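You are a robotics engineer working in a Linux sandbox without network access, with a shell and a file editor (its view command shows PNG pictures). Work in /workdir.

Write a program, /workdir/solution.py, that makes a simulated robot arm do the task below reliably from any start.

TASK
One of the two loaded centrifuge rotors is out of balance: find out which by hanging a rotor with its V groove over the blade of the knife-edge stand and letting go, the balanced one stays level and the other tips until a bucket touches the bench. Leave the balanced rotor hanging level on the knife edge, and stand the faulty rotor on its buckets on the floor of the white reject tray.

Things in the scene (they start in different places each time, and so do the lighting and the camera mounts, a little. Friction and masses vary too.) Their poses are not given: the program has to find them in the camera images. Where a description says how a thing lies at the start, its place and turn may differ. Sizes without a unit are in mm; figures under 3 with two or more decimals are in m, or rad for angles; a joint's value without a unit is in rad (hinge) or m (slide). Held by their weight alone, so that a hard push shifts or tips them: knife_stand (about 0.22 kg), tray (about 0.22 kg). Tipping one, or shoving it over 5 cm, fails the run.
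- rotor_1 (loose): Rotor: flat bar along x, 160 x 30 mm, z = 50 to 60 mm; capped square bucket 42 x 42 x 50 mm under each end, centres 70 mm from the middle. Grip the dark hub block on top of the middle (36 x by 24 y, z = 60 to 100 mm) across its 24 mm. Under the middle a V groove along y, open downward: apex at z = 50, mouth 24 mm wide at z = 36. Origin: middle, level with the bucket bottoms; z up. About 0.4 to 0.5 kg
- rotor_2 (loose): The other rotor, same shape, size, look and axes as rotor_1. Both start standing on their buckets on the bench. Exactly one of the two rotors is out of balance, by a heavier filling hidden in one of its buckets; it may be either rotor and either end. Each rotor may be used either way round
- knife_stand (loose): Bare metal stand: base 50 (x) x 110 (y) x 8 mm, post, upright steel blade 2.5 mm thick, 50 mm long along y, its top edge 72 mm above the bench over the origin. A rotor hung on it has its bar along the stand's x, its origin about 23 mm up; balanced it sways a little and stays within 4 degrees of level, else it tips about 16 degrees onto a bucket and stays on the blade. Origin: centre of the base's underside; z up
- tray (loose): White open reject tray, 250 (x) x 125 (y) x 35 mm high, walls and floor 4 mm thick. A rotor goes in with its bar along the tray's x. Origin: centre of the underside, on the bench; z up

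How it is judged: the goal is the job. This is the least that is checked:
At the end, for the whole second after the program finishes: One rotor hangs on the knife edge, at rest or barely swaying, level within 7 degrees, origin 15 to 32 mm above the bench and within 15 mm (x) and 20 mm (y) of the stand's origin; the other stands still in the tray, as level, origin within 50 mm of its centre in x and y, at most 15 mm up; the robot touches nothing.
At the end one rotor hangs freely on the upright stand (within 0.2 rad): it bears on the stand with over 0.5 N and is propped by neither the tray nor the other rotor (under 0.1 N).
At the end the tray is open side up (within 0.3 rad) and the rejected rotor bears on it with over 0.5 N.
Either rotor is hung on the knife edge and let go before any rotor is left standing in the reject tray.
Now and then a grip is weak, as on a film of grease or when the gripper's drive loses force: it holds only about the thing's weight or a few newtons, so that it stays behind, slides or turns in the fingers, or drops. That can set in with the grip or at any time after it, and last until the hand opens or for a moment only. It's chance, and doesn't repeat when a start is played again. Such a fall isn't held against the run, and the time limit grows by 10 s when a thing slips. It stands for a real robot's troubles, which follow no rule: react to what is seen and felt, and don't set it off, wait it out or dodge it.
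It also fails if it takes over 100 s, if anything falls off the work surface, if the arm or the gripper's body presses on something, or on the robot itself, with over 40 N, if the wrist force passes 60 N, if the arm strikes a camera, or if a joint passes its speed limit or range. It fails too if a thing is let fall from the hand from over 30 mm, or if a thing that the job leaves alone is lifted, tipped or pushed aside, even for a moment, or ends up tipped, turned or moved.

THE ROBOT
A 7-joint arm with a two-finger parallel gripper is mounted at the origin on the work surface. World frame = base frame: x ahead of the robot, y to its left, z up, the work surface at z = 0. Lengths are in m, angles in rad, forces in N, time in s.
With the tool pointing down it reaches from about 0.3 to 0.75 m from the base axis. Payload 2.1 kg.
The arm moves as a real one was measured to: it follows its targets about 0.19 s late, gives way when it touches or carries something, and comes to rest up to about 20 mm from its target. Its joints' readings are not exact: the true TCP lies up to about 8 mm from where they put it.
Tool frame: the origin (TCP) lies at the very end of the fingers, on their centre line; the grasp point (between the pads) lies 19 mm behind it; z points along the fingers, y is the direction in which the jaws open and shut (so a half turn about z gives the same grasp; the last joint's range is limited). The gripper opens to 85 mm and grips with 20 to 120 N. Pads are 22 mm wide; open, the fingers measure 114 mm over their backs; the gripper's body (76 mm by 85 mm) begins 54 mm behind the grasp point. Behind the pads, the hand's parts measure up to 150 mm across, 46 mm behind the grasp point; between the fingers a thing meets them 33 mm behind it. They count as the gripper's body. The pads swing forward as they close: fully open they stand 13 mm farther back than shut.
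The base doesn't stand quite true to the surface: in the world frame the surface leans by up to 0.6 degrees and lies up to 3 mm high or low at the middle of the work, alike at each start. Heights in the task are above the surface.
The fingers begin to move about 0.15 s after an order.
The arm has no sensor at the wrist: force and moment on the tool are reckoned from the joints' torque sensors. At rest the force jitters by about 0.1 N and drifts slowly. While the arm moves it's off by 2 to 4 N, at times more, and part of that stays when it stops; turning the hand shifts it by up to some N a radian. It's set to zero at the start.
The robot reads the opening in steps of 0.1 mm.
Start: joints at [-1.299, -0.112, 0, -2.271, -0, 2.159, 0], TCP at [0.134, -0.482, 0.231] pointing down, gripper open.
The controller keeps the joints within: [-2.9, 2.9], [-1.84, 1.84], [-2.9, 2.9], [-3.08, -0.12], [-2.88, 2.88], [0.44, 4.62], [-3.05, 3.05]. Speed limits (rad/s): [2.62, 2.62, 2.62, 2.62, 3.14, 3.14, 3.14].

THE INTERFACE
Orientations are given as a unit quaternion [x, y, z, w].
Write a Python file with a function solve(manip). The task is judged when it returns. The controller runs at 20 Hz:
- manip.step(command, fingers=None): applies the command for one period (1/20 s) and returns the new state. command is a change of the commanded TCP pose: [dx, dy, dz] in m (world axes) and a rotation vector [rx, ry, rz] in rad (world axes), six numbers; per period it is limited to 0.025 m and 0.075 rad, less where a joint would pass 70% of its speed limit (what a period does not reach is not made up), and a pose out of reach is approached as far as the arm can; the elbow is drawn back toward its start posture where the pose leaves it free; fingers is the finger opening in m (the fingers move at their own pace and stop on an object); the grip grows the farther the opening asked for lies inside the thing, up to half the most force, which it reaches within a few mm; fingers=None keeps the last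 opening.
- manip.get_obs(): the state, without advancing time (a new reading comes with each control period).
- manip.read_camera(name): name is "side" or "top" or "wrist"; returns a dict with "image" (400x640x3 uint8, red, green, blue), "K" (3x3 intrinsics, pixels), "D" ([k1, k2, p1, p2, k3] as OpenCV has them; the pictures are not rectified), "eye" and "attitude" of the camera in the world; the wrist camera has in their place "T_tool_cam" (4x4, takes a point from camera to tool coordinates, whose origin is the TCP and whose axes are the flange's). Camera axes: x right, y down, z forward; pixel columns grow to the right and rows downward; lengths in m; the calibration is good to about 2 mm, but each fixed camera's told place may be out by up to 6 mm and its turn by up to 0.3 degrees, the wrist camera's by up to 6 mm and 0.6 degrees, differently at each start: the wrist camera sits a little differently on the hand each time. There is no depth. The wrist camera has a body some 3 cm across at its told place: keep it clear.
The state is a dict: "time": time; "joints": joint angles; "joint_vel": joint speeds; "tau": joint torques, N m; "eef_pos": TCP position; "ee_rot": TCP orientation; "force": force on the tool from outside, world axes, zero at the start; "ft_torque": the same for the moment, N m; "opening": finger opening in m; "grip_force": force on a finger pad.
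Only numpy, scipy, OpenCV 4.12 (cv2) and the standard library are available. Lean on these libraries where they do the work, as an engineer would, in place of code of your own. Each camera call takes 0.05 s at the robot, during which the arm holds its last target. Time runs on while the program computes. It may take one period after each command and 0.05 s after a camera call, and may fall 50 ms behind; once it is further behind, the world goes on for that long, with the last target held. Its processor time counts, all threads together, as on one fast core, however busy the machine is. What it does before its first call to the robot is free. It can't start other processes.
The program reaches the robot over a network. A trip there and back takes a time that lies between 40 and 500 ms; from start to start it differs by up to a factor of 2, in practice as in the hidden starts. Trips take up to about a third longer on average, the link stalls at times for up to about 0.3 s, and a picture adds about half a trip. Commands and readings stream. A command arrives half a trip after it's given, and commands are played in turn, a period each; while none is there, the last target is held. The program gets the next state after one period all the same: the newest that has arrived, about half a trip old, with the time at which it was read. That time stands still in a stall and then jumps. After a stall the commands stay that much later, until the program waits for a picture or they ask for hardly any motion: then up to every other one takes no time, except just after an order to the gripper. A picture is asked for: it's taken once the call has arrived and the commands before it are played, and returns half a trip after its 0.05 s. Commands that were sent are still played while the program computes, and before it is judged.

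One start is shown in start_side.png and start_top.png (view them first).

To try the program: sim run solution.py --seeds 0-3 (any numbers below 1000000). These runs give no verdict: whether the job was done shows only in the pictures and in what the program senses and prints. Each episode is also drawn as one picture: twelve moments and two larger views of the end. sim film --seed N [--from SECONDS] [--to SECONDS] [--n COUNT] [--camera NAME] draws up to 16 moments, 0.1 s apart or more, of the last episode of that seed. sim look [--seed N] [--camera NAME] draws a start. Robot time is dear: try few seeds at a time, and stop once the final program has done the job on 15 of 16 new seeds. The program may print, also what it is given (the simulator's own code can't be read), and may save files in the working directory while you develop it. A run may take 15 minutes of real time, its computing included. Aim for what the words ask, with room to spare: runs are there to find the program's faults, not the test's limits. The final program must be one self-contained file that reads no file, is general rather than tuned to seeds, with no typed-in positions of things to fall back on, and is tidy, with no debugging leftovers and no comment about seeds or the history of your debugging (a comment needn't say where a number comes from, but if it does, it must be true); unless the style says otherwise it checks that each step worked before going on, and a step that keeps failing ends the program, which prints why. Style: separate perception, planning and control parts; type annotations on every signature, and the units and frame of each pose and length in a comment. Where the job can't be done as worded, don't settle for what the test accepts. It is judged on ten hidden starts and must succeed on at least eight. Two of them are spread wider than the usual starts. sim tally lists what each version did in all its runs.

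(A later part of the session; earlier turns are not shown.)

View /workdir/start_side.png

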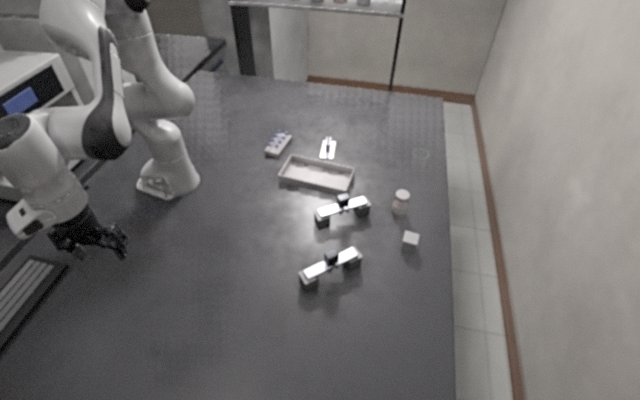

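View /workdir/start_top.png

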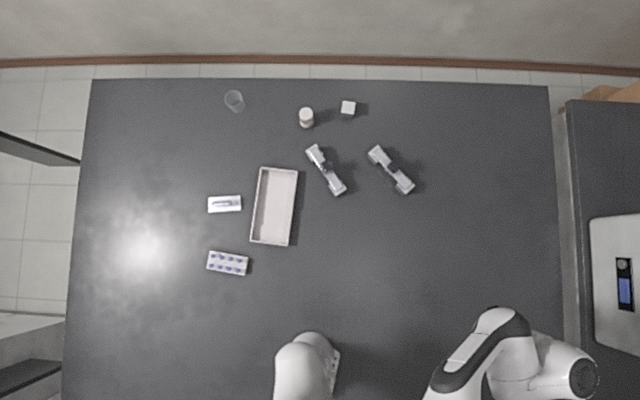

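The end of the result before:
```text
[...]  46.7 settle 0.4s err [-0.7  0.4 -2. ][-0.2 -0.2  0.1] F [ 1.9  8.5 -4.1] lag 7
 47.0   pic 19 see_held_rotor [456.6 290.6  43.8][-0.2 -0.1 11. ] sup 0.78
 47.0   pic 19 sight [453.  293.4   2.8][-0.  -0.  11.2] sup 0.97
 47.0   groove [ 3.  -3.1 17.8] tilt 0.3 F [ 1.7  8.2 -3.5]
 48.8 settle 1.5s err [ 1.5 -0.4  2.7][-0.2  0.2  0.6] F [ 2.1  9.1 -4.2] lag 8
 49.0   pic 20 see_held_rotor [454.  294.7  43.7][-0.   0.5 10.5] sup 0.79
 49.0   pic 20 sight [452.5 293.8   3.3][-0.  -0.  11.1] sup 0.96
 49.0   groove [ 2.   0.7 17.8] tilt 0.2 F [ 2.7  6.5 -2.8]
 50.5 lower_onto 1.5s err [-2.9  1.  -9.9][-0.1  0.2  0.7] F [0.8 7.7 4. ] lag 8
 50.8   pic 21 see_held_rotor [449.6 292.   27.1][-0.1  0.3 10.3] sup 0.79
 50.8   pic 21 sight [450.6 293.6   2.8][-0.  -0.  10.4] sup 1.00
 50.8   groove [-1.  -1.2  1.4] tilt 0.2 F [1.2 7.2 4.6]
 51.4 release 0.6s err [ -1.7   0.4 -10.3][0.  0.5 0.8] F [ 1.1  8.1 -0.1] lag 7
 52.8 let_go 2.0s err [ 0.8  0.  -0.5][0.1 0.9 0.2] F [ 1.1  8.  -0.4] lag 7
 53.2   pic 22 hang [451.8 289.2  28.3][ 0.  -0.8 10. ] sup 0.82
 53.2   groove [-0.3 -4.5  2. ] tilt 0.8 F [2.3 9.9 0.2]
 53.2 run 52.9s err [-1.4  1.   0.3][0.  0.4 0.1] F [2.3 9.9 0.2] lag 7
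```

View /workdir/pics/film_14_1.png

```bash
cd /workdir; cat > show.py <<'E'
import pickle,sys,cv2,numpy as np
log,pics=pickle.load(open(f'rec/{sys.argv[1]}.pkl','rb'))
im=[cv2.putText(pics[int(i)][1]['image'][...,::-1].copy(),i,(5,25),0,.8,(0,0,255),2) for i in sys.argv[2:]]
while len(im)%3: im.append(im[0]*0)
cv2.imwrite('m.png',np.vstack([np.hstack(im[i:i+3]) for i in range(0,len(im),3)]))
E
cat > tr.py <<'E'
import pickle,sys,numpy as np
np.set_printoptions(suppress=True,precision=1,linewidth=200)
log,pics=pickle.load(open(f'rec/{sys.argv[1]}.pkl','rb'))
for t,tr,f,o in [l for l in log if float(sys.argv[2])<l[3]['time']<float(sys.argv[3])][::int(sys.argv[4])]: print('%.2f'%o['time'],t[:3,3]*1e3,o['eef_pos']*1e3,tr[:3]*1e3,'F',o['force'],'%.1f %.1f'%(o['opening']*1e3,o['grip_force']))
E
python3 show.py 0 8 9 11 14 21 22; python3 tr.py 0 16.5 19.5 2;echo; python3 tr.py 0 47 52 2
```

View /workdir/m.png

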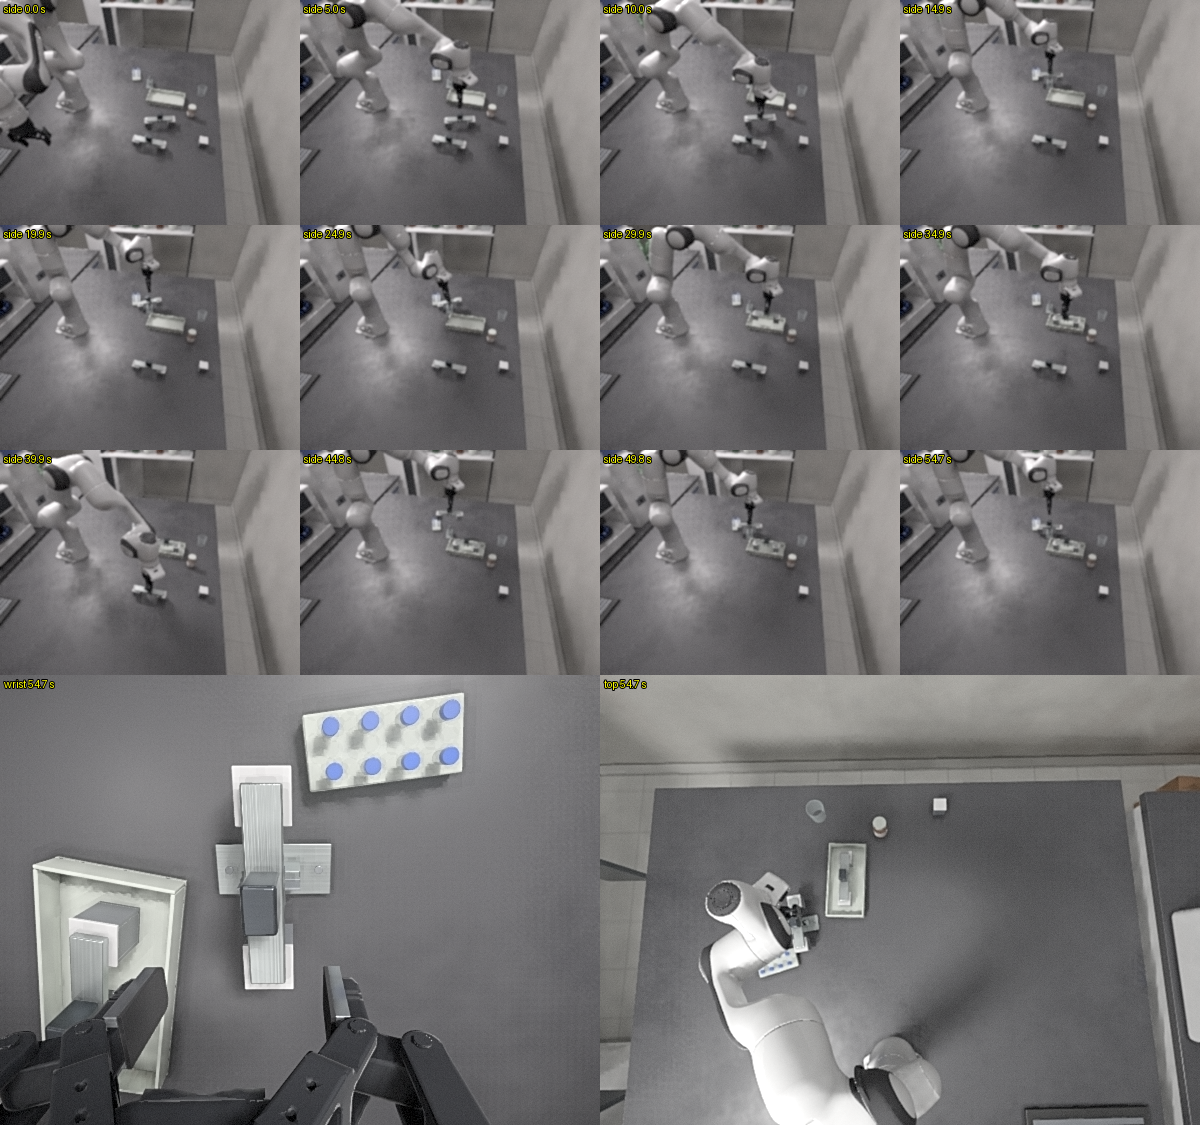

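```text
16.62 [450.7 299.  121.4] [450.6 297.9 120.9] [-1.5 -3.1 13.6] F [ 1.1  9.9 -4. ] 23.1 60.5
16.72 [450.6 299.  120. ] [450.4 297.7 121.3] [-1.5 -3.1 13.6] F [ 0.2  8.9 -3.5] 23.1 60.5
16.82 [450.6 299.  116.5] [450.3 297.7 121.4] [-1.5 -3.1 13.6] F [ 0.2  8.5 -4.1] 23.1 60.5
16.93 [450.5 299.  112.6] [450.2 297.6 121.3] [-1.5 -3.1 13.6] F [ 0.6  8.8 -4.4] 23.1 60.5
17.02 [450.5 298.9 108.6] [450.  297.3 120.8] [-1.5 -3.1 13.6] F [ 0.9  7.8 -3.6] 23.1 60.5
17.09 [450.4 298.9 104.7] [449.7 297.  120.1] [-1.5 -3.1 13.6] F [ 1.4  8.6 -4.8] 23.1 60.5
17.21 [450.4 298.9 100.7] [448.7 296.3 118. ] [-1.5 -3.1 13.6] F [ 1.4 10.6 -4.9] 23.1 60.5
17.31 [450.3 298.9  96.9] [447.5 295.4 115.8] [-1.5 -3.1 13.6] F [ 2.6  8.1 -5.8] 23.1 60.5
17.42 [450.3 298.9  94.3] [446.3 294.7 113. ] [-1.5 -3.1 13.6] F [ 2.   8.8 -4.3] 23.1 60.5
17.52 [450.3 298.9  93.8] [445.6 294.3 109.7] [-1.5 -3.1 13.6] F [ 1.8  7.6 -4.6] 23.1 60.5
17.61 [450.3 298.9  93.8] [445.3 294.2 106.3] [-1.5 -3.1 13.6] F [ 1.3  8.8 -4.7] 23.1 60.5
17.73 [450.3 298.9  93.8] [445.3 294.2 102.3] [-1.5 -3.1 13.6] F [ 2.8 10.8 -4.1] 23.1 60.5
17.82 [450.3 298.9  93.8] [445.9 294.4 100.6] [-1.5 -3.1 13.6] F [ 2.5 10.7 -2.9] 23.1 60.5
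17.90 [450.3 298.9  93.8] [446.1 294.3 100.3] [-1.5 -3.1 13.6] F [ 2.7  9.7 -3.2] 23.1 60.6
18.41 [450.3 298.9  93.8] [446.1 294.3 100.3] [-1.5 -3.1 13.6] F [ 1.9  8.6 -2.7] 23.1 60.6
18.50 [450.3 298.9  93.8] [446.1 294.3 100.3] [-1.5 -3.1 13.6] F [ 1.6  8.6 -2.7] 23.1 60.6
18.61 [450.3 298.9  93.8] [446.2 294.3 100.3] [-1.5 -3.1 13.6] F [ 1.8  8.7 -2.9] 23.1 60.6
18.68 [450.3 298.9  93.8] [446.4 294.4 100.5] [-1.5 -3.1 13.6] F [1.9 8.7 0.7] 29.0 0.0
18.80 [450.3 298.9  93.8] [447.4 295.2 101.3] [-1.5 -3.1 13.6] F [ 2.8  8.2 -0.7] 46.2 0.0
18.89 [450.3 298.9  93.8] [447.6 295.4 101.5] [-1.5 -3.1 13.6] F [1.8 7.4 0.3] 59.9 0.0
19.00 [447.6 295.4 101.6] [447.6 295.4 101.5] [1.2 0.3 5.9] F [2.2 6.9 0.6] 69.9 0.0
19.10 [447.4 295.4 103.5] [447.6 295.4 101.5] [1.1 0.3 5.9] F [2.2 6.7 0.3] 70.1 0.0
19.20 [447.  295.2 110.5] [447.7 295.3 101.5] [1.1 0.3 5.9] F [2.  6.7 0.8] 70.1 0.0
19.28 [446.  294.9 124.8] [447.7 295.3 101.5] [1.1 0.4 5.9] F [2.5 6.6 0.4] 70.1 0.0
19.41 [444.5 294.5 145.6] [448.  295.4 102.2] [1.1 0.4 5.9] F [ 2.3  6.4 -0.7] 70.1 0.0

47.05 [458.2 296.4 108.6] [459.4 296.5 110.7] [2.3 0.5 9.1] F [ 2.   8.2 -4. ] 23.2 59.0
47.16 [457.1 297.6 110.6] [459.5 296.5 110.6] [2.1 0.5 8.8] F [ 1.7  8.7 -3.8] 23.2 59.0
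47.25 [456.  298.7 112.6] [459.5 296.5 110.6] [1.9 0.5 8.4] F [ 1.6  8.6 -4.1] 23.2 59.0
47.35 [455.9 298.9 112.9] [459.5 296.6 110.6] [1.7 0.4 8. ] F [ 1.5  7.8 -4.1] 23.2 59.0
47.46 [455.9 298.9 112.9] [459.1 297.2 110.6] [1.5 0.4 7.8] F [ 1.1  7.6 -2.7] 23.2 59.0
47.56 [455.9 298.9 112.9] [458.3 298.3 110.5] [1.4 0.4 7.8] F [ 2.8  7.5 -3.5] 23.2 59.0
47.66 [455.9 298.9 112.9] [457.9 299.  110.5] [1.4 0.4 7.8] F [ 2.6  7.8 -4.4] 23.2 59.0
47.76 [455.9 298.9 112.9] [457.8 299.  110.4] [1.4 0.4 7.8] F [ 3.2  8.2 -3.4] 23.2 59.0
47.83 [455.9 298.9 112.9] [457.9 298.8 110.4] [1.1 0.4 8.1] F [ 2.9  8.3 -3.1] 23.2 59.0
47.96 [455.9 298.9 112.9] [458.3 298.2 110.3] [0.8 0.4 8.5] F [ 3.5  9.  -3.5] 23.2 59.0
48.06 [455.9 298.9 112.9] [458.5 297.8 110.3] [0.4 0.5 8.9] F [ 3.4  9.5 -2.1] 23.2 59.0
48.16 [455.9 298.9 112.9] [458.7 297.6 110.2] [-0.1  0.7  9.3] F [ 3.3  8.5 -2.6] 23.2 59.0
48.24 [455.9 298.9 112.9] [458.6 297.7 110.2] [-0.5  0.9  9.8] F [ 3.5  8.7 -2.9] 23.2 59.0
48.36 [455.9 298.9 112.9] [458.3 298.  110.2] [-0.9  1.1 10.2] F [ 2.9  8.8 -2.8] 23.2 59.0
48.45 [455.9 298.9 112.9] [458.1 298.3 110.1] [-1.3  1.3 10.6] F [ 3.   9.2 -3.7] 23.2 59.0
48.56 [455.9 298.9 112.9] [457.7 298.8 110.1] [-1.7  1.3 11.1] F [ 2.7  8.4 -3.9] 23.2 59.0
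48.66 [455.9 298.9 112.9] [457.5 299.2 110.1] [-1.9  1.3 11.5] F [ 1.   9.3 -4. ] 23.2 59.0
48.76 [455.9 298.9 112.9] [457.3 299.6 110.2] [-2.2  1.3 12. ] F [ 2.1  9.1 -4.2] 23.2 59.0
49.12 [455.9 298.9 112.4] [457.4 300.5 111.7] [-2.3  1.2 12.2] F [ 2.8  7.7 -3.4] 23.2 59.0
49.23 [455.9 298.9 109.9] [457.4 300.6 112. ] [-2.3  1.2 12.2] F [ 2.6  8.4 -2.9] 23.2 59.0
49.31 [455.8 299.  106.3] [457.4 300.6 112. ] [-2.3  1.2 12.2] F [ 2.7  8.2 -3.5] 23.2 59.0
49.42 [455.7 299.  102.5] [457.5 300.5 112. ] [-2.3  1.2 12.2] F [ 2.7  7.5 -3.9] 23.2 59.0
49.53 [455.7 299.1  98.7] [457.  300.2 111.6] [-2.3  1.2 12.2] F [ 3.4  7.4 -3.7] 23.2 59.0
49.63 [455.6 299.1  94.9] [455.8 299.4 110.3] [-2.3  1.2 12.2] F [ 2.3  8.5 -3. ] 23.2 59.0
49.73 [455.5 299.2  91.1] [454.5 298.6 108.5] [-2.3  1.2 12.2] F [ 2.8  5.7 -3.7] 23.2 59.0
49.83 [455.5 299.2  87.4] [453.4 297.9 106.3] [-2.3  1.2 12.2] F [ 2.   6.3 -2.6] 23.2 59.0
49.93 [455.4 299.3  85. ] [452.6 297.5 103.3] [-2.3  1.2 12.2] F [ 1.6  8.1 -3.7] 23.2 59.0
50.03 [455.4 299.3  84.5] [452.2 297.4  99.7] [-2.3  1.2 12.2] F [ 1.6  9.6 -4. ] 23.2 59.0
50.10 [455.4 299.3  84.5] [452.1 297.4  97.1] [-2.3  1.2 12.2] F [ 1.9  8.  -2.7] 23.2 59.1
50.23 [455.4 299.3  84.5] [452.7 297.7  94.3] [-2.3  1.2 12.2] F [1.7 7.6 2.2] 23.2 59.9
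50.33 [455.4 299.3  84.5] [452.8 297.8  94.3] [-2.3  1.2 12.2] F [0.7 8.1 2.6] 23.2 59.8
50.43 [455.4 299.3  84.5] [452.8 297.8  94.3] [-2.3  1.2 12.2] F [0.9 8.1 3.3] 23.2 59.8
50.53 [455.4 299.3  84.5] [452.8 297.8  94.3] [-2.3  1.2 12.2] F [0.8 7.7 4. ] 23.2 59.9
50.88 [455.4 299.3  84.5] [452.8 297.8  94.3] [-2.3  1.2 12.2] F [1.2 7.2 4.5] 23.2 59.9
50.99 [455.4 299.3  84.5] [452.8 297.8  94.3] [-2.3  1.2 12.2] F [1.2 7.4 4.6] 23.2 59.9
51.08 [455.4 299.3  84.5] [452.8 297.8  94.3] [-2.3  1.2 12.2] F [3.2 8.6 1.1] 25.7 0.0
51.17 [455.4 299.3  84.5] [453.4 298.3  94.6] [-2.3  1.2 12.2] F [ 1.1  7.9 -0. ] 38.9 0.0
51.29 [455.4 299.3  84.5] [453.7 298.6  94.7] [-2.3  1.2 12.2] F [ 1.5  8.3 -0.3] 56.3 0.0
51.36 [455.4 299.3  84.5] [453.8 298.6  94.7] [-2.3  1.2 12.2] F [ 1.1  8.1 -0.1] 66.0 0.0
51.47 [453.8 298.6  95.3] [453.8 298.7  94.7] [-0.7  1.9  2. ] F [ 1.   8.7 -0.5] 70.1 0.0
51.57 [453.7 298.6  98.9] [453.8 298.6  94.7] [-0.7  1.8  2. ] F [ 1.   8.4 -0.5] 70.1 0.0
51.68 [453.7 298.6 108.3] [453.8 298.7  94.7] [-0.7  1.8  2. ] F [ 0.8  8.4 -0.5] 70.1 0.0
51.78 [453.5 298.6 124.3] [453.8 298.7  94.7] [-0.7  1.8  2. ] F [ 1.1  8.7 -0.3] 70.1 0.0
51.88 [453.3 298.6 144.7] [453.9 298.8  95. ] [-0.7  1.8  2. ] F [1.6 8.8 0. ] 70.1 0.0
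51.98 [453.1 298.7 165.1] [455.4 299.8  98.5] [-0.8  1.8  2. ] F [ 2.6  8.9 -0.9] 70.1 0.0
```

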